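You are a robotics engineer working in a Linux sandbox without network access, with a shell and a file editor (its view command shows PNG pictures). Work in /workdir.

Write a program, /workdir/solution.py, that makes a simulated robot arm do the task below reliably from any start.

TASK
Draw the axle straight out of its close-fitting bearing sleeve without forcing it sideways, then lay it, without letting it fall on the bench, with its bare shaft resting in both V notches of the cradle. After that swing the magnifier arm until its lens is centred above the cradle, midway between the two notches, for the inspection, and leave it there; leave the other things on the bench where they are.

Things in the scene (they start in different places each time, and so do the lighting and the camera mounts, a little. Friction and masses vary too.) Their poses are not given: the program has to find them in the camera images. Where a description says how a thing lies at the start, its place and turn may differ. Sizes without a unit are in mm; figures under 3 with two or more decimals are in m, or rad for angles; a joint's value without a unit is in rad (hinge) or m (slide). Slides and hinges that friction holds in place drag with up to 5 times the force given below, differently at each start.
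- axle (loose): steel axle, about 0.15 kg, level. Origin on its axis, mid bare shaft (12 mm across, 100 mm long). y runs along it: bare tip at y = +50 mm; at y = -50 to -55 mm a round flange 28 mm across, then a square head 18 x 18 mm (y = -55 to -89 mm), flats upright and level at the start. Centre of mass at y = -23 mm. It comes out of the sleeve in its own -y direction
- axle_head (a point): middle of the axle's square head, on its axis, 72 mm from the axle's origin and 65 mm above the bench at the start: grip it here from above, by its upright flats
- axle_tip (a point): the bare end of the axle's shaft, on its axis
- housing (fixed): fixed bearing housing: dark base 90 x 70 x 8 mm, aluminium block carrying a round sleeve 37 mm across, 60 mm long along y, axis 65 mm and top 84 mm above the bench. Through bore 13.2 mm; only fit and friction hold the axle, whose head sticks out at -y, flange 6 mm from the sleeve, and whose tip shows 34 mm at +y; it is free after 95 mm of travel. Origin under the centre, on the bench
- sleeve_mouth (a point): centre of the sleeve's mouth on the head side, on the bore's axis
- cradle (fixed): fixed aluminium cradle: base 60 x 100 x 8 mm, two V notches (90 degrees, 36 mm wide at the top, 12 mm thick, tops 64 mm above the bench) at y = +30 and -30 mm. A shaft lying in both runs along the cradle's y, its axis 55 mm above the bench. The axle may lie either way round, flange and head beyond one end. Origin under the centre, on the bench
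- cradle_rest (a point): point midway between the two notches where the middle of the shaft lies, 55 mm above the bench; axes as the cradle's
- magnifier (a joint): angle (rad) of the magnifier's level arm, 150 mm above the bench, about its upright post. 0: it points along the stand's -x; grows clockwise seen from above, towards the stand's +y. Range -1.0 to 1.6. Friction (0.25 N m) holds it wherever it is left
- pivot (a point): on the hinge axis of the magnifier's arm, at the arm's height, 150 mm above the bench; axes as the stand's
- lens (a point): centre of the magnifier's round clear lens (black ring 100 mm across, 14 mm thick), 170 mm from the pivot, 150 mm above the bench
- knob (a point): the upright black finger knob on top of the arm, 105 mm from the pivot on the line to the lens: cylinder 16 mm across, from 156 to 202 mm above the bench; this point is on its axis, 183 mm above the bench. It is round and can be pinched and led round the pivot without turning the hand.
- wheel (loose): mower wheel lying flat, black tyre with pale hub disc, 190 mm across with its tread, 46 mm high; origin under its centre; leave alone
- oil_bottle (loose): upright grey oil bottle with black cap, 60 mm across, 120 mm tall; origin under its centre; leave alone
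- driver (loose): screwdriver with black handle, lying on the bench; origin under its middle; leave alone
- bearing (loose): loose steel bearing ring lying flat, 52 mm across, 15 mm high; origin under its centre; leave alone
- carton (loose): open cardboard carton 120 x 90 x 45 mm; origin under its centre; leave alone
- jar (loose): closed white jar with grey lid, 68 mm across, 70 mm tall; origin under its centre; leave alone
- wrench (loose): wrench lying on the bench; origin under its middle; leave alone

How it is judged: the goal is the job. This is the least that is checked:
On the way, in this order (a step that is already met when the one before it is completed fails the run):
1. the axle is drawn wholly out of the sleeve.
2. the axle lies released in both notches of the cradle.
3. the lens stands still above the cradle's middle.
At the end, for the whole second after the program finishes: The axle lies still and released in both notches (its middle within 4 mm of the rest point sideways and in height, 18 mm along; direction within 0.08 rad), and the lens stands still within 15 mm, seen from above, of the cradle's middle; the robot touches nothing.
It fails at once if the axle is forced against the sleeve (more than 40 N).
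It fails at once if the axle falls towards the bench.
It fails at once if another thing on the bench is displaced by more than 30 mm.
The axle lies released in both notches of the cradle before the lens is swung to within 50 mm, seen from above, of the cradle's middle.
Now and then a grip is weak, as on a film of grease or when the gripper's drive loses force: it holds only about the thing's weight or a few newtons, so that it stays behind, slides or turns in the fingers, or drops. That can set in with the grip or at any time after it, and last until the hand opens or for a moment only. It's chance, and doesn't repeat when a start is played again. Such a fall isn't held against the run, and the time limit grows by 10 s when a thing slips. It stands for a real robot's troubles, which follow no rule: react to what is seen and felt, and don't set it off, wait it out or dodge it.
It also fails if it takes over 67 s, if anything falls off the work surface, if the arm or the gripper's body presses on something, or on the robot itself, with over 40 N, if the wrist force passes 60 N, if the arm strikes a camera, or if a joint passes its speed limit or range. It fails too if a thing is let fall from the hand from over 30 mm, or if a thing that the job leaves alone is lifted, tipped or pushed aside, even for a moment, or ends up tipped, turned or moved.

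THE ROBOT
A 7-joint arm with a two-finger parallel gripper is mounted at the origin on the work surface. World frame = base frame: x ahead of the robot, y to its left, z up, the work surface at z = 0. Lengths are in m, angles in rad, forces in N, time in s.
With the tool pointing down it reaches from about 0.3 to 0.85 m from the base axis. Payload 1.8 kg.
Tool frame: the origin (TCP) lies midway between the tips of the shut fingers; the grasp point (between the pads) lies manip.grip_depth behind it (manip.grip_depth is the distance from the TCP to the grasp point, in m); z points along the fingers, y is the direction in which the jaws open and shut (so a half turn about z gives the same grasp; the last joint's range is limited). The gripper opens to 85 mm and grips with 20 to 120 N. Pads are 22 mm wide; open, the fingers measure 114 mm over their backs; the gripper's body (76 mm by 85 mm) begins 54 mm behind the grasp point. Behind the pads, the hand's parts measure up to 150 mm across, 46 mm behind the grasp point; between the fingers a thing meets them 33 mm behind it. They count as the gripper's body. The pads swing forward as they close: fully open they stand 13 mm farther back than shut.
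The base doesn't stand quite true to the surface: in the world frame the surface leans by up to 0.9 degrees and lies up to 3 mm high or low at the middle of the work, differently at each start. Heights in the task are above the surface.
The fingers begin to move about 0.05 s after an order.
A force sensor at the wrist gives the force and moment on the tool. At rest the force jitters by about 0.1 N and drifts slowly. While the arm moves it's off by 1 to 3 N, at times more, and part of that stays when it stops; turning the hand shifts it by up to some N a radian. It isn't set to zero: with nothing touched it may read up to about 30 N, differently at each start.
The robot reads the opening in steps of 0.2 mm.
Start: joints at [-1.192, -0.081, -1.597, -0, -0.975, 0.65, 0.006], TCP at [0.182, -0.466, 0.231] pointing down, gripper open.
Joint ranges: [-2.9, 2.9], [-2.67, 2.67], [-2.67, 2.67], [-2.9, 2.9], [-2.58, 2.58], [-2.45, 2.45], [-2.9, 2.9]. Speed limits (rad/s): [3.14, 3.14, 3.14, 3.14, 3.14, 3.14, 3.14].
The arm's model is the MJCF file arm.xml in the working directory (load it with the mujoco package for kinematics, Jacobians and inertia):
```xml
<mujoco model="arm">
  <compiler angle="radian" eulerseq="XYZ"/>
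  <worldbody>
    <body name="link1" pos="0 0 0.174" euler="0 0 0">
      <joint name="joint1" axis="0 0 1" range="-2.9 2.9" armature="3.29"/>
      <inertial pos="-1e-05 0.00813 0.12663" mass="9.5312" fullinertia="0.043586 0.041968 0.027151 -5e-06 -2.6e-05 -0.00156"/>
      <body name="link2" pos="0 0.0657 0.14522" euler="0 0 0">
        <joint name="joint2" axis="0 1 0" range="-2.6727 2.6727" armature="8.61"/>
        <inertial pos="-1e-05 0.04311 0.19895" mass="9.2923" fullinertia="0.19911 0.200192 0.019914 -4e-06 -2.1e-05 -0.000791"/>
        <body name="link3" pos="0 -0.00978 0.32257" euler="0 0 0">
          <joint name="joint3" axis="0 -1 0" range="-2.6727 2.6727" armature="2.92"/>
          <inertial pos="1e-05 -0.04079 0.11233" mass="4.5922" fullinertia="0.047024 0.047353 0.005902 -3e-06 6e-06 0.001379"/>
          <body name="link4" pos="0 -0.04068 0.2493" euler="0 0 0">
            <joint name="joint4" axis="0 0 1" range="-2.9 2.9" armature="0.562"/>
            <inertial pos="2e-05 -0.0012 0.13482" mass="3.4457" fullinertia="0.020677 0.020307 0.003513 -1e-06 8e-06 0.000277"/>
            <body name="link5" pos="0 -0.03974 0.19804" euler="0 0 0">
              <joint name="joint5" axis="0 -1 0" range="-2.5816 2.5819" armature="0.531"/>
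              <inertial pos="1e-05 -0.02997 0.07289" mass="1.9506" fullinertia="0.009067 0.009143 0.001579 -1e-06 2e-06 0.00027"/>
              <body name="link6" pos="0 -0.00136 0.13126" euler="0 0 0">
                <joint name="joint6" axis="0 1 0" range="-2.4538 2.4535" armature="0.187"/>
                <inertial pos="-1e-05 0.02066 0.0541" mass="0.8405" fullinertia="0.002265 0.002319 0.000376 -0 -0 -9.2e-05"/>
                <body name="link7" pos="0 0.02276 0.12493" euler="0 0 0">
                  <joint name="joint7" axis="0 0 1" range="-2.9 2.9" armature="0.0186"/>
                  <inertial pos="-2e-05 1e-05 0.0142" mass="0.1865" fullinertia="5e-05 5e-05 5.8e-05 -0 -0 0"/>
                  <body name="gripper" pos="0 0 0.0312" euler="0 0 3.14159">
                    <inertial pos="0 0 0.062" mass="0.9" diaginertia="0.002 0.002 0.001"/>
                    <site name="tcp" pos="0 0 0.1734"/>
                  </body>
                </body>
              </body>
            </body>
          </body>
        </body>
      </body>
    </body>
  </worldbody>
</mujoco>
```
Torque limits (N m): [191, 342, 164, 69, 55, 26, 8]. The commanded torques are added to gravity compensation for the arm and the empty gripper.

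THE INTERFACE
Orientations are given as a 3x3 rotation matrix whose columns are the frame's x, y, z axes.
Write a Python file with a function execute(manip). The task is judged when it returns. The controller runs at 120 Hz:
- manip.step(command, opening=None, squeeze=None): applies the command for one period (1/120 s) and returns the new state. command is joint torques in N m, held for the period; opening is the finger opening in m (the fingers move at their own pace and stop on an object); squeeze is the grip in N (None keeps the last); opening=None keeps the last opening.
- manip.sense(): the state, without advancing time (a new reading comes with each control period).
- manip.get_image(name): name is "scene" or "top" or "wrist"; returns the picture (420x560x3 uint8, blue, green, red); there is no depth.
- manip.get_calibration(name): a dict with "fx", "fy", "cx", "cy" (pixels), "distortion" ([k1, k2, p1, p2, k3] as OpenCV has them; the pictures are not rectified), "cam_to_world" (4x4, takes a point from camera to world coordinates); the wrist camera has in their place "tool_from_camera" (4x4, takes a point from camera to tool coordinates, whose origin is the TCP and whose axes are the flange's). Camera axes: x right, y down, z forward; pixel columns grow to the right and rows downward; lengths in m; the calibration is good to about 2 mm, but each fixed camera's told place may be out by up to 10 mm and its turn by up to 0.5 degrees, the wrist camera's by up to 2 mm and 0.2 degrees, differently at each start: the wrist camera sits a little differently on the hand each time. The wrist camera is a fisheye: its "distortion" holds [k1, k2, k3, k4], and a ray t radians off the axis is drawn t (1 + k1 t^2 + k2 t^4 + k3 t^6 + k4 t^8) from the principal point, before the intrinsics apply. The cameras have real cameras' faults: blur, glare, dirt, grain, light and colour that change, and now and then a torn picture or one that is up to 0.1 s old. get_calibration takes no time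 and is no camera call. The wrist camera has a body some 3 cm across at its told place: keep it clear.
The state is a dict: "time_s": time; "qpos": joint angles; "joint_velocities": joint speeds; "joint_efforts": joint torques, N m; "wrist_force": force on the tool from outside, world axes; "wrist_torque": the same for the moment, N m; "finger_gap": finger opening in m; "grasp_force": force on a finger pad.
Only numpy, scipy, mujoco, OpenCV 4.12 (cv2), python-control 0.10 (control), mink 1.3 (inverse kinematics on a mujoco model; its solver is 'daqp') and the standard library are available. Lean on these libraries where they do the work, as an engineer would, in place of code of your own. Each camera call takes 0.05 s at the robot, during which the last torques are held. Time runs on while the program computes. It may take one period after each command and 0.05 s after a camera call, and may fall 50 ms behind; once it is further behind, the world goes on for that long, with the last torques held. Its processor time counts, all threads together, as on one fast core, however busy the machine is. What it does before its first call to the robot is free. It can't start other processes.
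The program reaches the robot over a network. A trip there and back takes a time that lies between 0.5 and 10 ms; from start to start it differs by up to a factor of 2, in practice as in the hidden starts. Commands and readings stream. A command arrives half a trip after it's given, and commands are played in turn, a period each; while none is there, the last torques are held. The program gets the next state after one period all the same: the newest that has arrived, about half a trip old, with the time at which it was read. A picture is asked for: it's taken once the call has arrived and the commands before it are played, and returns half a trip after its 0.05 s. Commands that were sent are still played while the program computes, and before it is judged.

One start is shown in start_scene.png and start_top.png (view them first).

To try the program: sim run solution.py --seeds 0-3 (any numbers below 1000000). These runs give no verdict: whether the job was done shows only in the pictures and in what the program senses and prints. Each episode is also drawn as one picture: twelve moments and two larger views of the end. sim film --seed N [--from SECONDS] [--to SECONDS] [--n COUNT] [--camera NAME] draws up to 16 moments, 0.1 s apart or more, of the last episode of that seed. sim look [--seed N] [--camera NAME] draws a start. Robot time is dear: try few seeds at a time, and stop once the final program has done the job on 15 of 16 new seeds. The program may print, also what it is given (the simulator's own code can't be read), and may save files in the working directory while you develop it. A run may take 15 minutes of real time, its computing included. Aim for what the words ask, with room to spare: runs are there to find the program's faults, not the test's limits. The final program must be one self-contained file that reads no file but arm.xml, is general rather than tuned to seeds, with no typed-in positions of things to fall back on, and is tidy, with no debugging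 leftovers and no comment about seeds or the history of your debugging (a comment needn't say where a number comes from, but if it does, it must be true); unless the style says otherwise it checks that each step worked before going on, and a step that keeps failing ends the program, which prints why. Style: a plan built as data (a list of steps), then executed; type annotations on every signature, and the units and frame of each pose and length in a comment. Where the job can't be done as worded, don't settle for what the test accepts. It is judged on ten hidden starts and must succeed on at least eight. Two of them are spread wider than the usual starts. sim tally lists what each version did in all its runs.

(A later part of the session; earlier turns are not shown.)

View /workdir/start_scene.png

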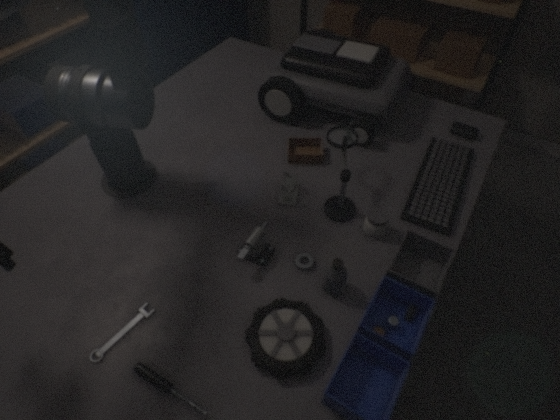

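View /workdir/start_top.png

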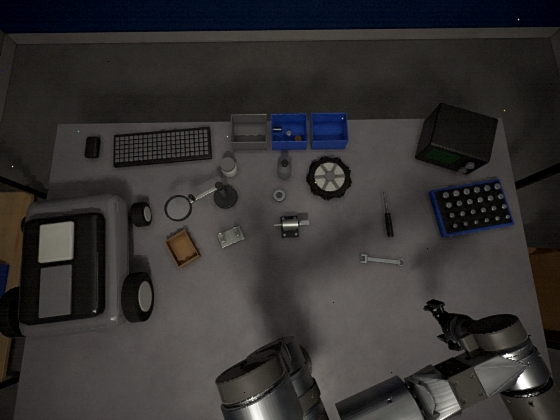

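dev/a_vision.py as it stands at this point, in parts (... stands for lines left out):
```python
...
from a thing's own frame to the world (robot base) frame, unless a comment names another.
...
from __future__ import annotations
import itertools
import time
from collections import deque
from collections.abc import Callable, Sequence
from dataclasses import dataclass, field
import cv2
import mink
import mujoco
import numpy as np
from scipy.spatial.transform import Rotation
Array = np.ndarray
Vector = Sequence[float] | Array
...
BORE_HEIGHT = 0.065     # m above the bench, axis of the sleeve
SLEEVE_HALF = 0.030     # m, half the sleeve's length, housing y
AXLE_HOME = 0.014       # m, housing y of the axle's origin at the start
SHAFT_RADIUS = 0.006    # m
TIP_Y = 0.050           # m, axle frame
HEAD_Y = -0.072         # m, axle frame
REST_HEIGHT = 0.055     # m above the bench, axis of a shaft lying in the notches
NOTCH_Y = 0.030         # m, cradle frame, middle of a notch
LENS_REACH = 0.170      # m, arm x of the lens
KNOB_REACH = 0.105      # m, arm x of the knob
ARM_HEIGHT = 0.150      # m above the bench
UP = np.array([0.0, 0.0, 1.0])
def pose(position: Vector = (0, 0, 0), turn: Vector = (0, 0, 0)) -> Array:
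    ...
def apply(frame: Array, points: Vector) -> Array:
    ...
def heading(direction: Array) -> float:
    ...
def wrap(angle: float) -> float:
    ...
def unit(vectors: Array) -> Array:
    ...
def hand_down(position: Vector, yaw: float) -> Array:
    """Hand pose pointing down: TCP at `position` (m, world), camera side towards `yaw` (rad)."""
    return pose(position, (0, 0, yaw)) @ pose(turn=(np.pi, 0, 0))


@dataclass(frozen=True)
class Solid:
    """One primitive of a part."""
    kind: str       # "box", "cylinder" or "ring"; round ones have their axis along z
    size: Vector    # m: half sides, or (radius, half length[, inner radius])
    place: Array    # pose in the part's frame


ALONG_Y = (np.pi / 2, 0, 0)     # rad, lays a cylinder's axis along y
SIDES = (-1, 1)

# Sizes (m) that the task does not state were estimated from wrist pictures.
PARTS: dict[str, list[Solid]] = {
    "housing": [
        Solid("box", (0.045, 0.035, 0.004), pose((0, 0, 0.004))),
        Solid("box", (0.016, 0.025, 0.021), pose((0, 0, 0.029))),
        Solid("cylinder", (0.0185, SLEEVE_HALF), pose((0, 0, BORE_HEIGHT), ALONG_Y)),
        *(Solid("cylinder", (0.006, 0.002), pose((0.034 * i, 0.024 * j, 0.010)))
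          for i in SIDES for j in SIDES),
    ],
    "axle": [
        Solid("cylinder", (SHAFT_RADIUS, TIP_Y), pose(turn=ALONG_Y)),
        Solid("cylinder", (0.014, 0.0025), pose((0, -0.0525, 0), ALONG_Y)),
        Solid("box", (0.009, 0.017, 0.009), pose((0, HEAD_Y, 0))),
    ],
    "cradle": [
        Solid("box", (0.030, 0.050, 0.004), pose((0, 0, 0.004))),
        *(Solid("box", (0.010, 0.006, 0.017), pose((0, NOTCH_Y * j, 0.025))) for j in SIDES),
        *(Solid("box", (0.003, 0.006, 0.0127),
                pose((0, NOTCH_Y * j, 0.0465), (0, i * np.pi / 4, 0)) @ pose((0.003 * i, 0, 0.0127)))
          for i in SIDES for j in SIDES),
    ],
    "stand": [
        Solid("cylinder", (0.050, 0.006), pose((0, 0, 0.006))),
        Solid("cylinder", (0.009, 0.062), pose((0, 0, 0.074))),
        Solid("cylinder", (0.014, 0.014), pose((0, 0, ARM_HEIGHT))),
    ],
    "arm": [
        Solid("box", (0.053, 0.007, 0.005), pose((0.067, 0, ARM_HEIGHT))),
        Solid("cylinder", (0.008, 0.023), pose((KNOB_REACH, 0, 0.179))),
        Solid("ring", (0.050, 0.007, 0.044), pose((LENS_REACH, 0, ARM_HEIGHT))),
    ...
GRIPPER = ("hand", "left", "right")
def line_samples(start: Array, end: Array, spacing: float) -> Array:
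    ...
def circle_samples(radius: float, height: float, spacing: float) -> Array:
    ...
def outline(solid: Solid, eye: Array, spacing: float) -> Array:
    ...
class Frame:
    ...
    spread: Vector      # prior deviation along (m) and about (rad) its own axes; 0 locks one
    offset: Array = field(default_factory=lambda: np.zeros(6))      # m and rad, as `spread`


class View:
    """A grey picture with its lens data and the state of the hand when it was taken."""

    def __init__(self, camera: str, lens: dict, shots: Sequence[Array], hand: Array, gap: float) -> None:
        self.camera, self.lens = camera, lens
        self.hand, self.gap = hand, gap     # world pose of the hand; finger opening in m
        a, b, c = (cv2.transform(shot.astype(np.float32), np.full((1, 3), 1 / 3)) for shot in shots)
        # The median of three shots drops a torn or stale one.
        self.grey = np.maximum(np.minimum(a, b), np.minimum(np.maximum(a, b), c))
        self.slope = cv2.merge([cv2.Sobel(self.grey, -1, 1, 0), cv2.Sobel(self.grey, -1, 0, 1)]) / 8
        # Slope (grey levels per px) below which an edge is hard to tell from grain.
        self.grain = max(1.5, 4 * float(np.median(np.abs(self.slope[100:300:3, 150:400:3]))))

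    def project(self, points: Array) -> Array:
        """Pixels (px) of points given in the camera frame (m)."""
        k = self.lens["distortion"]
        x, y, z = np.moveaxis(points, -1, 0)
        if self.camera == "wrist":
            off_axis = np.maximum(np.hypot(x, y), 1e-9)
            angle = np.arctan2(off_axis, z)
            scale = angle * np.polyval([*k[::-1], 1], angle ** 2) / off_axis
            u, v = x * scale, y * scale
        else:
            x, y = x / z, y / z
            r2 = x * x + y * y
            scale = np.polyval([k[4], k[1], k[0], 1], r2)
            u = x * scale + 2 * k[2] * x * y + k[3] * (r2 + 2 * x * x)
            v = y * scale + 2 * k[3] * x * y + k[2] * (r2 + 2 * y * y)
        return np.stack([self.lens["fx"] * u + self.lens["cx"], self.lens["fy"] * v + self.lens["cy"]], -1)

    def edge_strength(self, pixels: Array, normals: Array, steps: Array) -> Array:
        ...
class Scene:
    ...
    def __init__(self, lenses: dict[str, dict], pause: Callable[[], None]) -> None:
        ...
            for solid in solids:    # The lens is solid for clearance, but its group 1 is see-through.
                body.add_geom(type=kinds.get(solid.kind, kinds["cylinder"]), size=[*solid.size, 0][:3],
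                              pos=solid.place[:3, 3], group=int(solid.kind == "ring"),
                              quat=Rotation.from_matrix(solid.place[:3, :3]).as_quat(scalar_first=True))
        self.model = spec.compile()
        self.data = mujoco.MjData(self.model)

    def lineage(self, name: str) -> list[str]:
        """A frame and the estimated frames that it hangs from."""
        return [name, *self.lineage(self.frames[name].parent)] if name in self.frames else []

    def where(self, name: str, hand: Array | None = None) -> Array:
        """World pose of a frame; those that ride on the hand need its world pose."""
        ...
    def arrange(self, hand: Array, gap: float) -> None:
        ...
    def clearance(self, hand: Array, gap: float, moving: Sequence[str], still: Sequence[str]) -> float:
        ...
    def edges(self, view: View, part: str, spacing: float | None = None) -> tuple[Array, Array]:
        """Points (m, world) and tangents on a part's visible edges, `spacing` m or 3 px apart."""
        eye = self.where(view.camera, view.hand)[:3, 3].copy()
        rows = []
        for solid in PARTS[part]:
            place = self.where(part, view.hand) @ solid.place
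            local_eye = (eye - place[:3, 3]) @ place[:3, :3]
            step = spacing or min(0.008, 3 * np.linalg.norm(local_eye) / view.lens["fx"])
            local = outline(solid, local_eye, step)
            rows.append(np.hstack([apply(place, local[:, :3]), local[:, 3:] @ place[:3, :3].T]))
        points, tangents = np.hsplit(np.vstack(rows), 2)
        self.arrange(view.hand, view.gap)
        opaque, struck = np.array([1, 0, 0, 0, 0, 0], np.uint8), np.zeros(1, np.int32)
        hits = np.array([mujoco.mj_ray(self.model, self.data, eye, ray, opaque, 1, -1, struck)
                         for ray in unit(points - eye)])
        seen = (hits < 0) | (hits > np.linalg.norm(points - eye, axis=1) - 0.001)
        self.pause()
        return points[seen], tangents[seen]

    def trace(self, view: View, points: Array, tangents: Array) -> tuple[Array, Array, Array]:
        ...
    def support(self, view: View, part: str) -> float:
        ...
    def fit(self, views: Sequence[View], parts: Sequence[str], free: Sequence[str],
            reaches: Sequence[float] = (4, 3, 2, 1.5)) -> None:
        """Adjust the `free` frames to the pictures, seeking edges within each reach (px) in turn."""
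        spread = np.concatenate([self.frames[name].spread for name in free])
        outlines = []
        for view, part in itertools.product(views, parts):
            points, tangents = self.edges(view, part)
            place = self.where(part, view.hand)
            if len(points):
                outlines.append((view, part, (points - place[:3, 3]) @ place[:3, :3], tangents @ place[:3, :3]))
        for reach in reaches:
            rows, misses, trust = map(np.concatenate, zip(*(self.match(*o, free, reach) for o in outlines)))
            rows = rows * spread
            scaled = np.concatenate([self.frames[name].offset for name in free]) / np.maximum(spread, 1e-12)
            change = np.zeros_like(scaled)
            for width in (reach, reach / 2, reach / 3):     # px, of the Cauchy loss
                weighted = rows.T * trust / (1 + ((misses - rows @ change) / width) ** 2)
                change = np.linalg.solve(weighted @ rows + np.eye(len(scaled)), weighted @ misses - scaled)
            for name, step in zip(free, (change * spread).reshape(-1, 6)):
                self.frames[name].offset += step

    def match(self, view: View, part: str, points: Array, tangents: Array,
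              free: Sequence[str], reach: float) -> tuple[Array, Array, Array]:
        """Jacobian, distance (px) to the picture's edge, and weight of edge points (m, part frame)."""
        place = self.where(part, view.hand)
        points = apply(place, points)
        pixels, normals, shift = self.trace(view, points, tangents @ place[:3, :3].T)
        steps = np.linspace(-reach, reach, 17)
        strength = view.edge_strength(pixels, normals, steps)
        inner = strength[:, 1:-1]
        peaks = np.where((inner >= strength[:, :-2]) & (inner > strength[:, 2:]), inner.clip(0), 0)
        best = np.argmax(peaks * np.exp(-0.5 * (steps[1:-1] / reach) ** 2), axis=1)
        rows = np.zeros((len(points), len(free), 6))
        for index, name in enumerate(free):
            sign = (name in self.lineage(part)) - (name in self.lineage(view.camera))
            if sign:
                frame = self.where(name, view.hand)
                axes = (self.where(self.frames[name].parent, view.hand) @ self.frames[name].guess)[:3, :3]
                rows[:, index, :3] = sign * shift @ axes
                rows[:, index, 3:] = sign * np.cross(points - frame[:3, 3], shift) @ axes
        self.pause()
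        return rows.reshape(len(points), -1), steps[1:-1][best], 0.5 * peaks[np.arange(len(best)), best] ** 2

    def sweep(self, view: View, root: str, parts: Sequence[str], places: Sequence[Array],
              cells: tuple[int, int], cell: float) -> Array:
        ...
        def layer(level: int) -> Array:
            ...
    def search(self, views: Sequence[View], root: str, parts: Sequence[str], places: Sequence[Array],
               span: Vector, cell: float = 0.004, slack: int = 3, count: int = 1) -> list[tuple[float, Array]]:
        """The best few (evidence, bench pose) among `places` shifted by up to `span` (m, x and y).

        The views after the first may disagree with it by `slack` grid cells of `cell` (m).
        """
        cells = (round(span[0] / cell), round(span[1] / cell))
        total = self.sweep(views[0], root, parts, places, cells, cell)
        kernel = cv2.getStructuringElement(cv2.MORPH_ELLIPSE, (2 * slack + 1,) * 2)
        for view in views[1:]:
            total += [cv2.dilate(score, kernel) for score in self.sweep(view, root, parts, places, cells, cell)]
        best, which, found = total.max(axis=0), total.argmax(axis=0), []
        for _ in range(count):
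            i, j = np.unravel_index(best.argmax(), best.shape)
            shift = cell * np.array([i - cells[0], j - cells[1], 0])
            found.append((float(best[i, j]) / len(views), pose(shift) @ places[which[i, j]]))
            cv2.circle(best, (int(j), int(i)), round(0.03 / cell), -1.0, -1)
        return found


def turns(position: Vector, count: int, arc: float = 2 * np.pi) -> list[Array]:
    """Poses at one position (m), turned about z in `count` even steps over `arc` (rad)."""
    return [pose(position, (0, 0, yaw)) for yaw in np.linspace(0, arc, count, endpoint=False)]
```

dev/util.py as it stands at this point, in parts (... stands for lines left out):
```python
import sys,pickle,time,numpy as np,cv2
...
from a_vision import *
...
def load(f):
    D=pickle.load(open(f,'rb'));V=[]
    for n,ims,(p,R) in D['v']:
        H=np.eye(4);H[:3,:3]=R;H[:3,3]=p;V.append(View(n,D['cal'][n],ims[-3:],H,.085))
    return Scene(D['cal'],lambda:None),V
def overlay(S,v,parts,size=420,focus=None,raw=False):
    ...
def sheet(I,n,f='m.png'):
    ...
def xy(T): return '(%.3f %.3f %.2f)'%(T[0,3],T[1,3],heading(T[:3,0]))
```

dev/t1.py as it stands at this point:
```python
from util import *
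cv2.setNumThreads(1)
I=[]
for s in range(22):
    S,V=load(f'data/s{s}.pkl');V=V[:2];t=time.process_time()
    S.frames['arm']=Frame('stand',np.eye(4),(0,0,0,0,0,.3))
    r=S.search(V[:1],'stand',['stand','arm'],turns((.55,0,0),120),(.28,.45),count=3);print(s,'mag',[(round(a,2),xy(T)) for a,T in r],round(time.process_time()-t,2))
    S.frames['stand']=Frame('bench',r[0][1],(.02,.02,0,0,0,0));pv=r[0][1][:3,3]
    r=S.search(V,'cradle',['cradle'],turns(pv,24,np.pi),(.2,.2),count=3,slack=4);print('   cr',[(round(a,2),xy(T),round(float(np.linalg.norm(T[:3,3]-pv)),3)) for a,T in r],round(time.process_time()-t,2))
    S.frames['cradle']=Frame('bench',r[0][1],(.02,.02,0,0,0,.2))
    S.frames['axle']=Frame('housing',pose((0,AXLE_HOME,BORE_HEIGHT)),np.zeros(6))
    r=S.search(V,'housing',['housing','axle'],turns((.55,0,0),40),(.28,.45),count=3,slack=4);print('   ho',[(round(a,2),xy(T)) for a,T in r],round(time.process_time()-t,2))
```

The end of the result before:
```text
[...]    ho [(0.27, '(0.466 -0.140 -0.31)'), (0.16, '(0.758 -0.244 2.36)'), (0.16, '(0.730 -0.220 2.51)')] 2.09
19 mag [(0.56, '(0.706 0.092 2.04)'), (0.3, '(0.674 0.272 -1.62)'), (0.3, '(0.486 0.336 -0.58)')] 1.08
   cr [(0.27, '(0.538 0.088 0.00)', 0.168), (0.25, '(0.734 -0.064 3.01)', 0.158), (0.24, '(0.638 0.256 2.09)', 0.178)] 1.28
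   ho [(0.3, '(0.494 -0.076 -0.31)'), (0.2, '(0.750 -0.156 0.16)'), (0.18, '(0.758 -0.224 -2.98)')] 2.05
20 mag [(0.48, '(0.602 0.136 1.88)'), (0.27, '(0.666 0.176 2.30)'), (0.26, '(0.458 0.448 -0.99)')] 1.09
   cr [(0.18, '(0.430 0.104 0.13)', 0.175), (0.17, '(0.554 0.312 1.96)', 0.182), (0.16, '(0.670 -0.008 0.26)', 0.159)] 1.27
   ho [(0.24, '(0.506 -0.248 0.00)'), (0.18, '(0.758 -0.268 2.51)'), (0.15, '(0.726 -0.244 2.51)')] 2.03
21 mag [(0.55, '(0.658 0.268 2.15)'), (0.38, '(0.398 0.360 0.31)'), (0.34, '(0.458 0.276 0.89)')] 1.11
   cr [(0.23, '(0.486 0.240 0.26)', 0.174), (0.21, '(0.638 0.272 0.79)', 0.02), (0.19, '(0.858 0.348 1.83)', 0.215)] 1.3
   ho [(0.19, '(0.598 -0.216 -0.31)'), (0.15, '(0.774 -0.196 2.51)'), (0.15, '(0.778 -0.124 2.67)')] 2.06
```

```bash
cd /workdir; cat > dev/t2.py <<'E'
from util import *
S,V=load('data/c_315463.pkl')
PL=(.02,.02,0,0,0,.3)
S.frames['arm']=Frame('stand',np.eye(4),(0,0,0,0,0,.3))
S.frames['stand']=Frame('bench',pose((.578,.108,0),(0,0,2.15)),(.02,.02,0,0,0,0))
S.frames['cradle']=Frame('bench',pose((.406,.122,0)),PL)
S.frames['housing']=Frame('bench',pose((.594,-.076,0),(0,0,.31)),PL)
S.frames['axle']=Frame('housing',pose((0,AXLE_HOME,BORE_HEIGHT)),(0,.002,0,0,0,0))
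P=['housing','axle','cradle','stand','arm']
for r in [(8,6,4,3),(4,3,2,1.5),(2,1.5,1.5)]:
    t=time.process_time();S.fit(V,P,list(S.frames),r);print(time.process_time()-t)
for n,f in S.frames.items(): print(n,f.offset)
for v in V: print(v.camera,[round(S.support(v,p),2) for p in P])
if __name__=='__main__':
  sheet([overlay(S,V[i],P,480,['housing','axle']) for i in(0,2,3,4)]+[overlay(S,V[i],P,480,['cradle']) for i in(1,3,4,6)]+[overlay(S,V[i],P,480,['stand','arm']) for i in(1,3,7,8)],4)
E
OMP_NUM_THREADS=1 python dev/t2.py
```

View /workdir/m.png

```text
0.21371569300000004
0.20922824000000007
0.21678335400000015
bench [ 0.      0.      0.0023 -0.0017  0.0039  0.    ]
wrist [0.0001 0.0006 0.0005 0.0006 0.002  0.0007]
top [ 0.0062 -0.003  -0.0052  0.0037  0.0062 -0.0012]
scene [-0.0021 -0.0016 -0.0012  0.0004 -0.001   0.0019]
arm [ 0.      0.      0.      0.      0.     -0.0026]
stand [-0.0115  0.0009  0.      0.      0.      0.    ]
cradle [ 0.0083 -0.0085  0.      0.      0.     -0.0386]
housing [ 0.0019 -0.0173  0.      0.      0.      0.0203]
axle [0.     0.0001 0.     0.     0.     0.    ]
top [0.51, 0.34, 0.33, 0.53, 0.71]
scene [0.33, 0.32, 0.34, 0.42, 0.45]
wrist [0.54, 0.44, 0.44, 0.51, 0.03]
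wrist [0.45, 0.44, 0.46, 0.53, 0.08]
wrist [0.49, 0.42, 0.43, 0.63, 0.29]
wrist [0.49, 0.0, 0.51, 0.64, 0.62]
wrist [0.41, 0.43, 0.49, 0.66, 0.58]
wrist [0.55, 0.4, 0.48, 0.53, 0.74]
wrist [0.41, 0.44, 0.39, 0.56, 0.73]
```

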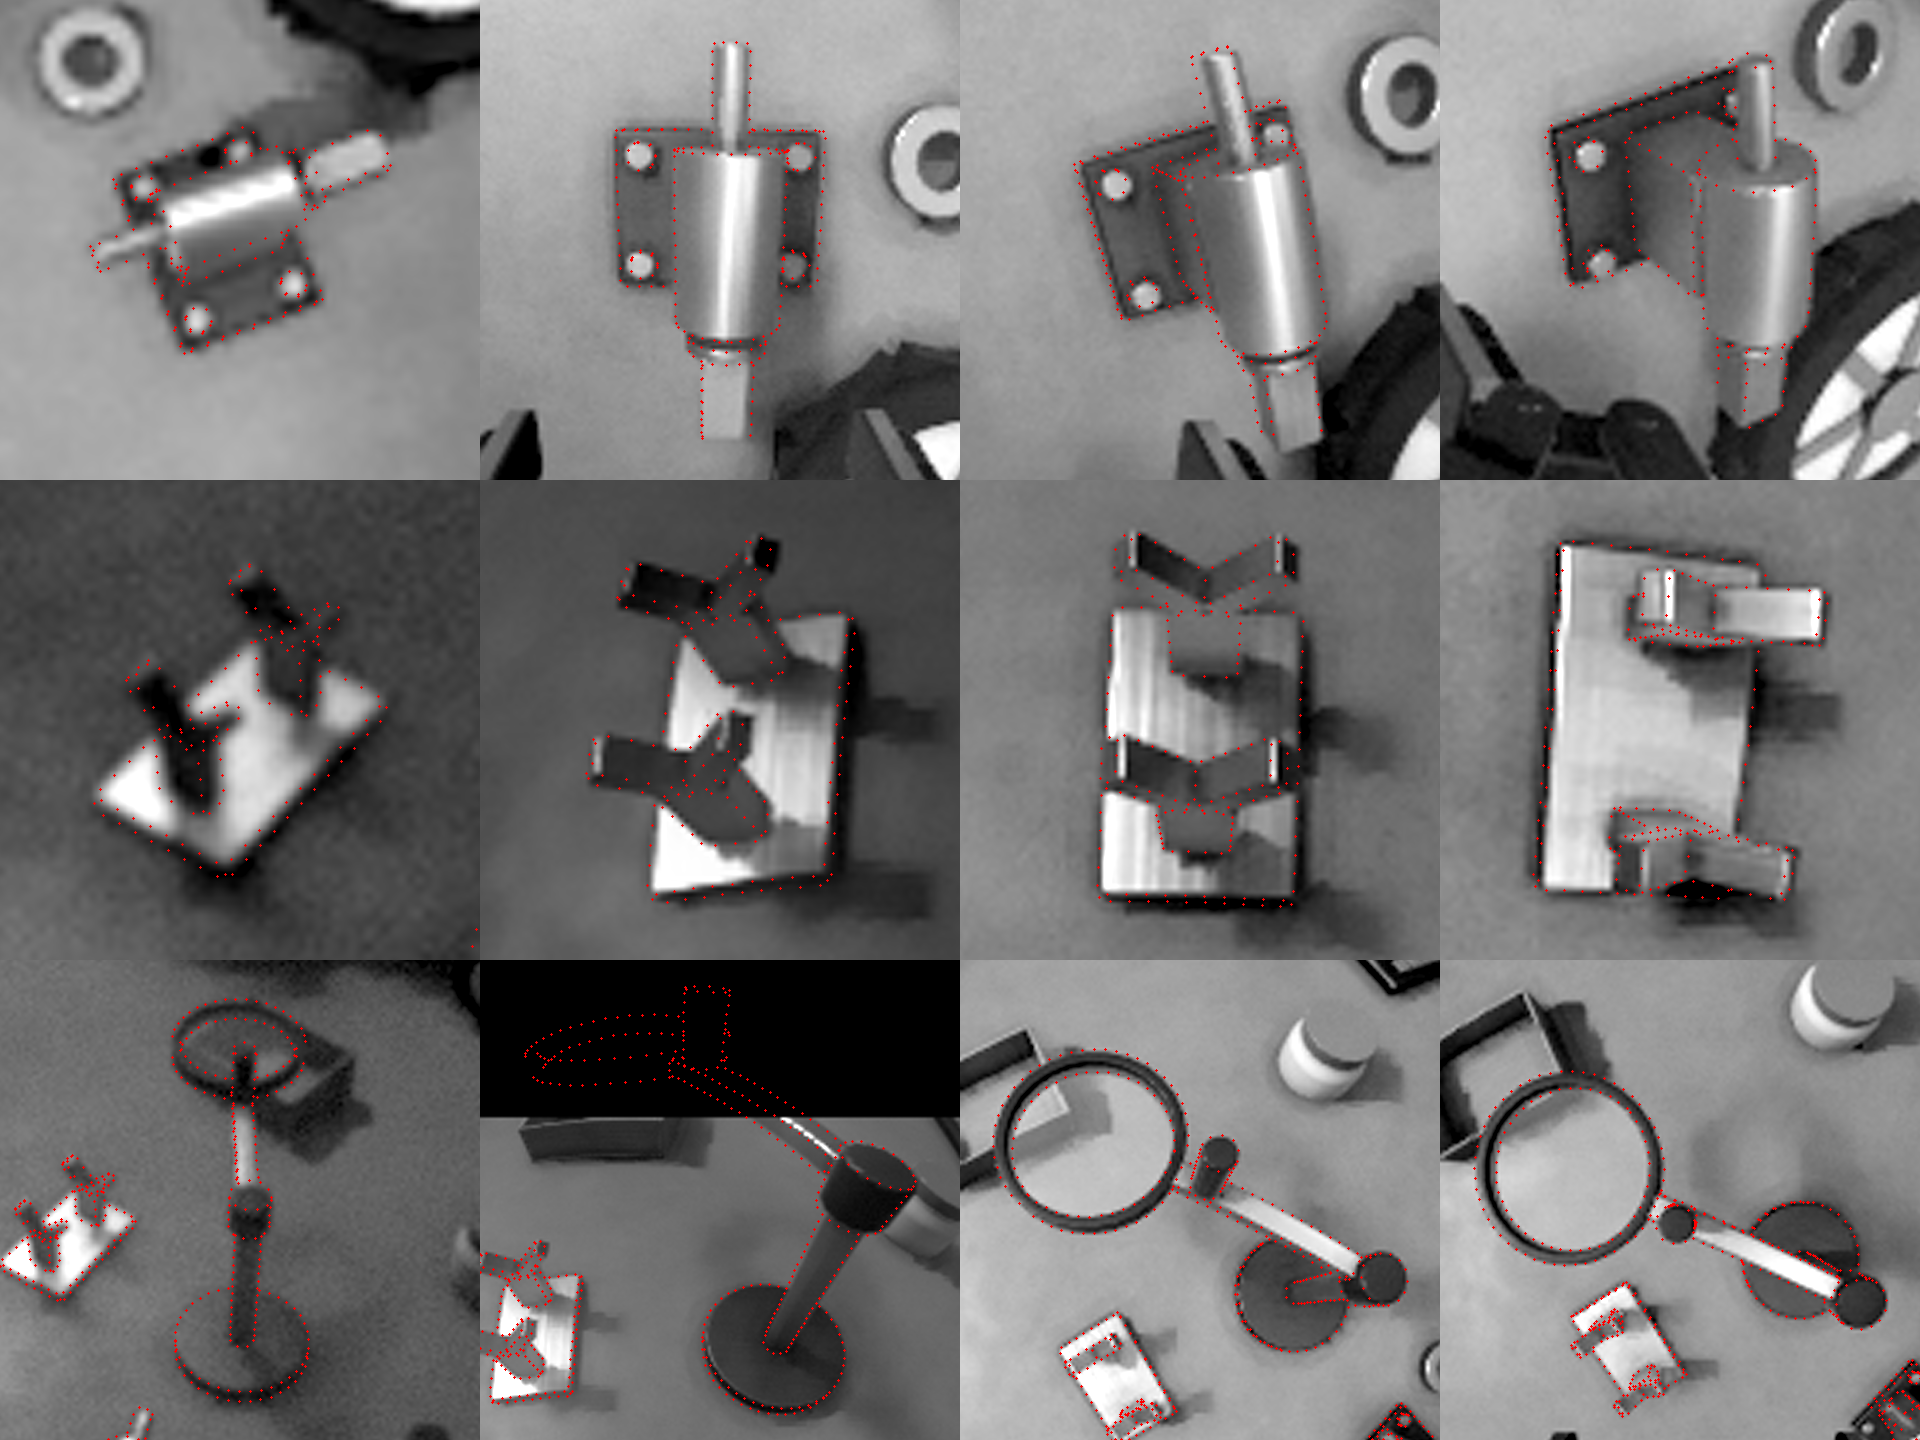

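```bash
cd /workdir; python - <<'E'
s=open('dev/a_vision.py').read()
s=s.replace("""        self.camera, self.lens = camera, lens
""","""        self.camera, self.lens = camera, lens     # `camera` names the frame it was taken from
""")
s=s.replace("""        if self.camera == "wrist":
            off_axis""","""        if len(k) == 4:     # fisheye
            off_axis""")
s=s.replace("""        self.pause()
        return points[seen]""","""        pixels = self.trace(view, points, tangents)[0]
        seen &= np.all((pixels > 0) & (pixels < view.grey.shape[::-1]), axis=1)
        self.pause()
        return points[seen]""")
s=s.replace("""    def lineage(self""","""    def wrist_station(self) -> str:
        \"\"\"Name of a new frame for one wrist picture, which takes up the play in the joints.\"\"\"
        name = f"wrist {len(self.frames)}"
        self.frames[name] = Frame("wrist", np.eye(4), [0.0006] * 3 + [0.0015] * 3)
        return name

    def lineage(self""")
open('dev/a_vision.py','w').write(s)
s=open('dev/util.py').read()
s=s.replace("V=[]\n","V=[];S=Scene(D['cal'],lambda:None)\n").replace("View(n,","View(S.wrist_station() if n=='wrist' else n,").replace("return Scene(D['cal'],lambda:None),V","return S,V")
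open('dev/util.py','w').write(s)
E
cat > dev/t3.py <<'E'
from t2 import *
import a_vision as A
d=dict(bw=.016,bl=.025,br=.006,bh=.002,bx=.034,by=.024,pw=.010,vt=.003,vl=.0127,fr=.05,fh=.006,pr=.009,hr=.014,h0=.136,h1=.164,aw=.007,ah=.005,ri=.044,ro=.05)
part=dict(zip(d,['housing']*6+['cradle']*3+['stand']*6+['arm']*4))
def build(d):
    globals().update(d)
    PARTS['housing'][1]=Solid('box',(bw,bl,.021),pose((0,0,.029)))
    PARTS['housing'][3:]=[Solid('cylinder',(br,bh),pose((bx*i,by*j,.008+bh))) for i in SIDES for j in SIDES]
    PARTS['cradle'][1:]=[Solid("box", (pw, 0.006, 0.017), pose((0, NOTCH_Y * j, 0.025))) for j in SIDES]+[Solid("box", (vt, 0.006, vl),pose((0, NOTCH_Y * j, 0.0465), (0, i * np.pi / 4, 0)) @ pose((vt * i, 0, vl))) for i in SIDES for j in SIDES]
    PARTS['stand'][:]=[Solid('cylinder',(fr,fh),pose((0,0,fh))),Solid('cylinder',(pr,(h0-2*fh)/2),pose((0,0,(h0+2*fh)/2))),Solid('cylinder',(hr,(h1-h0)/2),pose((0,0,(h0+h1)/2)))]
    PARTS['arm'][0]=Solid("box", (0.053, aw,ah), pose((0.067, 0, ARM_HEIGHT)));PARTS['arm'][2]=Solid("ring", (ro, 0.007, ri), pose((LENS_REACH, 0, ARM_HEIGHT)))
    S2=Scene({'wrist':V[2].lens,'top':V[0].lens,'scene':V[1].lens},lambda:None);S2.frames=S.frames;return S2
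for it in range(2):
  for k in d:
    xs=d[k]+np.arange(-5,6)*.0005;xs=xs[xs>.0007]
    sc=[]
    for x in xs:
        S2=build({**d,k:x});sc.append(np.mean([S2.support(v,part[k]) for v in V[2:]]))
    d[k]=round(float(xs[np.argmax(sc)]),4)
    if it: print(k,d[k],np.round(sc,3))
  S=build(d);S.fit(V,P,list(S.frames),(2,1.5,1.5));print(d)
for n,f in S.frames.items(): print(n,f.offset)
print(np.linalg.norm((S.where('stand')-S.where('cradle'))[:3,3]))
E
OMP_NUM_THREADS=1 python dev/t3.py | tail -40
```

```text
wrist 9 [0.54, 0.45, 0.5, 0.55, 0.74]
wrist 10 [0.38, 0.47, 0.39, 0.57, 0.72]
{'bw': 0.0165, 'bl': 0.023, 'br': 0.0045, 'bh': 0.002, 'bx': 0.034, 'by': 0.024, 'pw': 0.011, 'vt': 0.0035, 'vl': 0.0122, 'fr': 0.051, 'fh': 0.0055, 'pr': 0.0085, 'hr': 0.0135, 'h0': 0.1375, 'h1': 0.1625, 'aw': 0.0075, 'ah': 0.005, 'ri': 0.044, 'ro': 0.0485}
bw 0.0165 [0.496 0.5   0.502 0.501 0.505 0.505 0.503 0.5   0.498 0.493 0.49 ]
bl 0.0225 [0.498 0.5   0.501 0.503 0.506 0.505 0.504 0.502 0.5   0.498 0.496]
br 0.005 [0.438 0.46  0.478 0.495 0.505 0.506 0.507 0.504 0.494 0.483 0.47 ]
bh 0.002 [0.494 0.502 0.507 0.505 0.498 0.49  0.48  0.468]
bx 0.034 [0.438 0.46  0.481 0.495 0.504 0.507 0.503 0.496 0.485 0.474 0.459]
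by 0.024 [0.46  0.478 0.489 0.498 0.504 0.507 0.506 0.502 0.495 0.479 0.464]
pw 0.011 [0.455 0.461 0.468 0.474 0.479 0.48  0.477 0.47  0.462 0.454 0.444]
vt 0.0035 [0.469 0.467 0.462 0.463 0.473 0.48  0.477 0.472 0.466 0.456 0.431]
vl 0.0122 [0.44  0.454 0.464 0.471 0.477 0.48  0.476 0.472 0.465 0.453 0.431]
fr 0.051 [0.585 0.603 0.615 0.616 0.628 0.632 0.631 0.624 0.618 0.615 0.607]
fh 0.005 [0.599 0.61  0.624 0.632 0.633 0.632 0.626 0.615 0.61  0.601 0.592]
pr 0.0085 [0.552 0.567 0.584 0.606 0.624 0.633 0.63  0.621 0.601 0.569 0.548]
hr 0.0135 [0.551 0.563 0.582 0.599 0.616 0.633 0.632 0.631 0.617 0.593 0.565]
h0 0.1365 [0.622 0.627 0.632 0.636 0.636 0.633 0.627 0.623 0.615 0.608 0.602]
h1 0.162 [0.615 0.623 0.631 0.636 0.638 0.636 0.63  0.625 0.621 0.613 0.608]
aw 0.0075 [0.602 0.62  0.595 0.621 0.627 0.628 0.623 0.586 0.544 0.502 0.459]
ah 0.0045 [0.534 0.556 0.609 0.63  0.65  0.628 0.6   0.547 0.491 0.492 0.463]
ri 0.044 [0.604 0.621 0.633 0.644 0.65  0.65  0.648 0.642 0.633 0.625 0.621]
ro 0.0485 [0.627 0.636 0.642 0.646 0.649 0.65  0.647 0.645 0.634 0.621 0.605]
{'bw': 0.0165, 'bl': 0.0225, 'br': 0.005, 'bh': 0.002, 'bx': 0.034, 'by': 0.024, 'pw': 0.011, 'vt': 0.0035, 'vl': 0.0122, 'fr': 0.051, 'fh': 0.005, 'pr': 0.0085, 'hr': 0.0135, 'h0': 0.1365, 'h1': 0.162, 'aw': 0.0075, 'ah': 0.0045, 'ri': 0.044, 'ro': 0.0485}
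bench [ 0.      0.      0.0028 -0.0009  0.0045  0.    ]
wrist [0.     0.0003 0.0004 0.0009 0.0012 0.0005]
top [ 0.006  -0.0028 -0.004   0.0036  0.0059 -0.0018]
scene [-0.0023 -0.0024 -0.0018  0.0005 -0.0007  0.0017]
wrist 4 [ 0.0009  0.0004 -0.0002 -0.0002  0.001   0.0008]
wrist 5 [-0.0008 -0.0003  0.0004  0.0003 -0.0009 -0.0006]
wrist 6 [-0.0003  0.0001 -0.0003 -0.0001  0.     -0.0002]
wrist 7 [ 0.0001 -0.0001  0.0001  0.0004 -0.0002  0.0001]
wrist 8 [-0.0001  0.0001 -0.0004  0.0003  0.0001  0.    ]
wrist 9 [ 0.0001  0.0001  0.0002 -0.0002  0.0006 -0.0001]
wrist 10 [ 0.0001 -0.0002  0.0003  0.      0.0001  0.0003]
arm [0.     0.     0.     0.     0.     0.0021]
stand [-0.0112  0.0005  0.      0.      0.      0.    ]
cradle [ 0.008  -0.0078  0.      0.      0.     -0.0365]
housing [ 0.0021 -0.0166  0.      0.      0.      0.0082]
axle [0.     0.0002 0.     0.     0.     0.    ]
0.17044139425931282
```

```bash
cd /workdir; python - <<'E'
s=open('dev/a_vision.py').read()
def R(a,b):
    global s
    assert a in s,a
    s=s.replace(a,b)
R("(0.016, 0.025, 0.021)","(0.0165, 0.023, 0.021)")
R('"cylinder", (0.006, 0.002)','"cylinder", (0.005, 0.002)')
R("(0.010, 0.006, 0.017)","(0.011, 0.006, 0.017)")
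R("(0.003, 0.006, 0.0127)","(0.0036, 0.006, 0.0125)");R("(0.003 * i, 0, 0.0127)","(0.0036 * i, 0, 0.0125)")
R("(0.050, 0.006), pose((0, 0, 0.006))","(0.051, 0.005), pose((0, 0, 0.005))")
R("(0.009, 0.062), pose((0, 0, 0.074))","(0.0087, 0.064), pose((0, 0, 0.074))")
R("(0.014, 0.014), pose","(0.014, 0.0125), pose")
R("(0.053, 0.007, 0.005)","(0.053, 0.0075, 0.0045)");R("(0.050, 0.007, 0.044)","(0.049, 0.007, 0.044)")
R("lens: dict, shots: Sequence[Array], hand","lens: dict, grey: Array, hand")
a=s.index("        a, b, c = (cv2.transform");b=s.index("        self.slope =")
s=s[:a]+"        self.grey = grey\n"+s[b:]
R("""    def project(self""",'''    def change_since(self, earlier: View) -> View:
        """This fixed view with everything cancelled that an earlier one also shows."""
        gain = cv2.blur(self.grey, (61, 61)) / (cv2.blur(earlier.grey, (61, 61)) + 1)
        return View(self.camera, self.lens, self.grey - gain * earlier.grey, self.hand, self.gap)

    def project(self''')
R("""span: Vector, cell: float = 0.004, slack: int = 3, count: int = 1) -> list[tuple[float, Array]]:
        \"\"\"The best few (evidence, bench pose) among `places` shifted by up to `span` (m, x and y).

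        The views after the first may disagree with it by `slack` grid cells of `cell` (m).
""","""span: Vector, cell: float, slack: int, count: int,
               annulus: Vector = (0, np.inf)) -> list[Array]:
        \"\"\"The `count` best bench poses among `places` shifted by up to `span` (m, x and y).

        The shift's length must lie within `annulus` (m). The views after the first may
        disagree with it by `slack` grid cells of `cell` (m).
""")
R("""        for _ in range(count):
            i, j""","""        distance = cell * np.hypot(*np.ogrid[-cells[0]:cells[0] + 1, -cells[1]:cells[1] + 1])
        best[(distance < annulus[0]) | (distance > annulus[1])] = -1
        for _ in range(count):
            i, j""")
R("found.append((float(best[i, j]) / len(views), pose(shift) @ places[which[i, j]]))","found.append(pose(shift) @ places[which[i, j]])")
R("""        return found
""",'''        return found

    def choose(self, views: Sequence[View], root: str, parts: Sequence[str],
               candidates: Sequence[Frame], keep: int = 4) -> float:
        """Fit the `keep` likeliest candidates for `root`, adopt the best and return its evidence."""
        def evidence(candidate: Frame) -> float:
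            self.frames[root] = candidate
            return float(np.mean([self.support(view, part) for view in views for part in parts]))

        if len(candidates) > keep:
            candidates = sorted(candidates, key=evidence)[-keep:]
        for candidate in candidates:
            self.frames[root] = candidate
            self.fit(views, parts, [root])
        return evidence(max(candidates, key=evidence))
''')
R("        for reach in reaches:\n","        for reach in reaches if outlines else ():\n")
open('dev/a_vision.py','w').write(s)
s=open('dev/util.py').read()
R("ims[-3:]","np.median(np.mean(ims[-3:],3),0).astype('f4')")
open('dev/util.py','w').write(s)
E
cat > dev/t1.py <<'E'
from util import *
cv2.setNumThreads(1)
I=[];PL=(.02,.02,0,0,0,.3)
def show(V,root,parts,c):
    o=[]
    for f in c: S.frames[root]=f;o.append((np.round([np.mean([S.support(v,p) for p in parts]) for v in V],2).tolist(),xy(S.where(root)),f))
    o.sort(key=lambda x:-sum(x[0]));S.frames[root]=o[0][2];print('  ',root,[x[:2] for x in o[:3]],[f is o[0][2] for f in c].index(True),round(time.process_time()-t,2))
for s in range(22):
    S,V=load(f'data/s{s}.pkl');V=V[:2];t=time.process_time();print(s)
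    S.frames['arm']=Frame('stand',np.eye(4),(0,0,0,0,0,.3))
    r=S.search(V[:1],'stand',['stand','arm'],turns((.55,0,0),90),(.3,.5),.004,0,1)
    S.frames['stand']=Frame('bench',r[0],PL)
    S.fit(V,['stand','arm'],['stand','top','scene'],(6,4,3,2,1.5))
    S.frames['axle']=Frame('housing',pose((0,AXLE_HOME,BORE_HEIGHT)),np.zeros(6))
    r=S.search(V,'housing',['housing','axle'],turns((.55,0,0),40),(.3,.5),.004,2,3)
    c=[Frame('bench',T@pose(turn=(0,0,a)),PL) for T in r for a in (0,np.pi)];S.choose(V,'housing',['housing','axle'],c,6);show(V,'housing',['housing','axle'],c)
    S.fit(V,['stand','arm','housing','axle'],['stand','housing','top','scene','bench'])
    pv=S.where('stand')[:3,3]*(1,1,0)
    r=S.search(V,'cradle',['cradle'],turns(pv,30,np.pi),(.19,.19),.003,1,5,(.158,.182))
    c=[Frame('bench',T,PL) for T in r];S.choose(V,'cradle',['cradle'],c,6);show(V,'cradle',['cradle'],c)
    I+=[overlay(S,v,['cradle'],200) for v in V]
sheet(I,8)
E
OMP_NUM_THREADS=1 python dev/t1.py
```

View /workdir/m.png

```text
0
   housing [([0.41, 0.11], '(0.611 -0.254 -0.35)'), ([0.21, 0.14], '(0.412 0.153 -2.03)'), ([0.23, 0.05], '(0.758 -0.231 2.33)')] 0 1.77
   cradle [([0.34, 0.31], '(0.416 0.153 2.75)'), ([0.08, 0.31], '(0.551 0.344 1.72)'), ([0.12, 0.15], '(0.503 0.309 0.27)')] 1 2.2
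1
   housing [([0.45, 0.22], '(0.599 -0.080 0.33)'), ([0.26, 0.1], '(0.599 -0.081 -2.80)'), ([0.18, 0.14], '(0.412 0.121 -1.57)')] 0 1.68
   cradle [([0.32, 0.36], '(0.413 0.122 3.11)'), ([0.14, 0.13], '(0.417 0.076 0.34)'), ([0.16, 0.05], '(0.606 -0.073 1.93)')] 0 2.11
2
   housing [([0.34, 0.29], '(0.586 -0.067 -0.26)'), ([0.29, 0.22], '(0.586 -0.067 2.86)'), ([0.12, 0.14], '(0.734 -0.190 -0.76)')] 0 1.68
   cradle [([0.36, 0.25], '(0.470 0.105 0.05)'), ([0.07, 0.09], '(0.611 -0.083 1.17)'), ([-0.01, 0.15], '(0.777 -0.017 1.89)')] 0 2.1
3
   housing [([0.36, 0.27], '(0.559 -0.214 0.09)'), ([0.29, 0.2], '(0.559 -0.216 -3.09)'), ([0.19, 0.0], '(0.805 -0.051 -3.11)')] 0 1.69
   cradle [([0.42, 0.16], '(0.485 0.137 0.44)'), ([0.13, 0.11], '(0.784 0.012 1.79)'), ([0.17, 0.04], '(0.585 0.296 0.18)')] 0 2.1
4
   housing [([0.3, 0.18], '(0.437 -0.027 -0.30)'), ([0.29, 0.11], '(0.437 -0.026 2.82)'), ([0.16, 0.07], '(0.745 -0.208 -0.11)')] 0 1.65
   cradle [([0.33, 0.21], '(0.485 0.118 3.01)'), ([0.22, 0.01], '(0.766 0.248 0.35)'), ([0.13, 0.05], '(0.797 0.026 -0.03)')] 0 2.11
5
   housing [([0.42, 0.13], '(0.621 -0.131 -0.15)'), ([0.21, 0.16], '(0.609 0.289 -2.90)'), ([0.31, -0.01], '(0.622 -0.132 2.98)')] 0 1.85
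   cradle [([0.38, 0.32], '(0.454 0.319 0.25)'), ([0.22, 0.1], '(0.462 0.269 3.10)'), ([0.14, 0.09], '(0.442 0.291 1.46)')] 0 2.3
6
   housing [([0.3, 0.34], '(0.587 -0.033 -0.08)'), ([0.24, 0.18], '(0.587 -0.033 3.05)'), ([0.07, 0.13], '(0.741 -0.239 -2.22)')] 0 1.8
   cradle [([0.28, 0.28], '(0.442 0.209 0.35)'), ([0.1, 0.12], '(0.512 0.338 2.03)'), ([0.15, 0.07], '(0.452 0.182 1.99)')] 0 2.19
7
   housing [([0.44, 0.13], '(0.494 -0.132 -0.16)'), ([0.3, 0.1], '(0.493 -0.133 2.95)'), ([0.13, 0.08], '(0.772 -0.262 2.37)')] 0 1.5
   cradle [([0.45, 0.22], '(0.448 0.116 0.02)'), ([0.17, 0.06], '(0.691 0.270 3.12)'), ([0.17, 0.04], '(0.453 0.054 0.13)')] 0 1.87
8
   housing [([0.43, 0.31], '(0.514 -0.036 0.21)'), ([0.31, 0.22], '(0.514 -0.037 -2.94)'), ([0.15, 0.13], '(0.816 -0.166 -2.25)')] 0 1.49
   cradle [([0.4, 0.24], '(0.438 0.071 3.02)'), ([0.14, 0.12], '(0.742 -0.032 0.20)'), ([0.11, 0.04], '(0.457 0.020 0.84)')] 0 1.89
9
   housing [([0.34, 0.39], '(0.614 -0.105 0.19)'), ([0.26, 0.26], '(0.614 -0.105 -2.96)'), ([0.16, 0.1], '(0.579 0.173 0.30)')] 0 1.77
   cradle [([0.26, 0.35], '(0.413 0.229 0.18)'), ([0.15, 0.12], '(0.519 0.355 3.10)'), ([0.07, 0.12], '(0.403 0.207 0.94)')] 0 2.17
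10
   housing [([0.32, 0.25], '(0.623 -0.040 -0.23)'), ([0.28, 0.12], '(0.622 -0.040 2.89)'), ([0.23, 0.03], '(0.777 -0.235 2.35)')] 0 1.78
   cradle [([0.27, 0.31], '(0.445 0.288 0.37)'), ([0.18, 0.14], '(0.457 0.251 1.79)'), ([0.12, 0.04], '(0.781 0.264 0.46)')] 0 2.18
11
   housing [([0.34, 0.3], '(0.510 -0.239 -0.33)'), ([0.27, 0.12], '(0.509 -0.239 2.81)'), ([0.17, 0.05], '(0.780 -0.134 -0.00)')] 0 1.77
   cradle [([0.3, 0.2], '(0.465 0.035 0.26)'), ([0.1, 0.02], '(0.796 -0.029 2.97)'), ([0.08, 0.04], '(0.594 0.207 2.01)')] 0 2.15
12
   housing [([0.44, 0.33], '(0.479 -0.009 -0.23)'), ([0.31, 0.25], '(0.479 -0.009 2.91)'), ([0.17, 0.13], '(0.805 -0.231 2.67)')] 0 1.77
   cradle [([0.43, 0.28], '(0.518 0.143 -0.02)'), ([0.16, 0.06], '(0.517 0.122 1.52)'), ([0.16, 0.05], '(0.505 0.170 1.03)')] 0 2.17
13
   housing [([0.37, 0.27], '(0.518 -0.145 -0.15)'), ([0.3, 0.23], '(0.518 -0.145 2.97)'), ([0.07, 0.2], '(0.675 0.043 -2.87)')] 0 1.8
   cradle [([0.34, 0.29], '(0.507 0.051 -0.02)'), ([0.06, 0.09], '(0.811 -0.046 2.30)'), ([0.01, 0.12], '(0.845 0.043 2.01)')] 0 2.23
14
   housing [([0.41, 0.3], '(0.432 -0.201 0.25)'), ([0.26, 0.22], '(0.432 -0.201 -2.89)'), ([0.15, 0.11], '(0.735 -0.166 2.35)')] 0 1.64
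   cradle [([0.36, 0.1], '(0.409 0.277 3.08)'), ([0.11, 0.08], '(0.704 0.342 2.10)'), ([0.1, 0.01], '(0.450 0.362 0.37)')] 0 2.03
15
   housing [([0.28, 0.17], '(0.546 -0.135 -0.33)'), ([0.25, 0.16], '(0.546 -0.136 2.79)'), ([0.17, 0.06], '(0.740 -0.237 2.34)')] 0 1.74
   cradle [([0.46, 0.14], '(0.475 0.283 0.41)'), ([0.12, -0.01], '(0.501 0.211 0.52)'), ([0.07, 0.01], '(0.602 0.436 0.69)')] 0 2.11
16
   housing [([0.34, 0.27], '(0.522 -0.074 -0.10)'), ([0.29, 0.14], '(0.522 -0.075 3.04)'), ([0.03, 0.1], '(0.725 -0.234 -2.02)')] 0 1.72
   cradle [([0.18, 0.05], '(0.520 0.123 0.49)'), ([0.11, 0.01], '(0.663 0.299 2.07)'), ([0.05, 0.03], '(0.700 -0.036 0.15)')] 0 2.13
17
   housing [([0.46, 0.16], '(0.620 -0.192 -0.10)'), ([0.29, 0.07], '(0.621 -0.193 3.06)'), ([0.17, 0.1], '(0.657 -0.022 0.43)')] 0 1.83
   cradle [([0.16, 0.31], '(0.505 0.017 2.71)'), ([0.24, 0.2], '(0.509 0.032 2.70)'), ([0.07, 0.11], '(0.542 0.079 2.34)')] 1 2.25
18
   housing [([0.33, 0.22], '(0.468 -0.141 -0.29)'), ([0.33, 0.05], '(0.468 -0.141 2.83)'), ([0.21, 0.07], '(0.737 -0.218 -0.68)')] 0 1.72
   cradle [([0.3, 0.19], '(0.480 0.174 2.77)'), ([0.18, 0.01], '(0.760 0.277 0.67)'), ([0.17, -0.02], '(0.485 0.127 0.10)')] 0 2.15
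19
   housing [([0.37, 0.23], '(0.488 -0.079 -0.32)'), ([0.28, 0.18], '(0.487 -0.079 2.81)'), ([0.14, 0.15], '(0.710 -0.144 -0.85)')] 0 1.74
   cradle [([0.45, 0.32], '(0.533 0.096 0.10)'), ([0.1, 0.16], '(0.783 0.255 1.63)'), ([0.16, 0.01], '(0.702 -0.071 0.29)')] 0 2.14
20
   housing [([0.43, 0.12], '(0.506 -0.243 0.01)'), ([0.22, 0.09], '(0.759 -0.264 2.52)'), ([0.24, 0.06], '(0.507 -0.243 3.13)')] 0 1.79
   cradle [([0.39, 0.13], '(0.433 0.119 0.24)'), ([0.1, 0.03], '(0.675 -0.007 0.34)'), ([0.09, -0.01], '(0.569 0.312 1.91)')] 0 2.21
21
   housing [([0.34, 0.13], '(0.591 -0.216 -0.27)'), ([0.24, 0.11], '(0.591 -0.217 2.86)'), ([0.12, 0.07], '(0.737 -0.193 -2.57)')] 0 1.64
   cradle [([0.47, 0.05], '(0.483 0.240 0.21)'), ([0.13, 0.04], '(0.473 0.299 0.13)'), ([0.13, -0.01], '(0.504 0.180 0.48)')] 0 2.02
```

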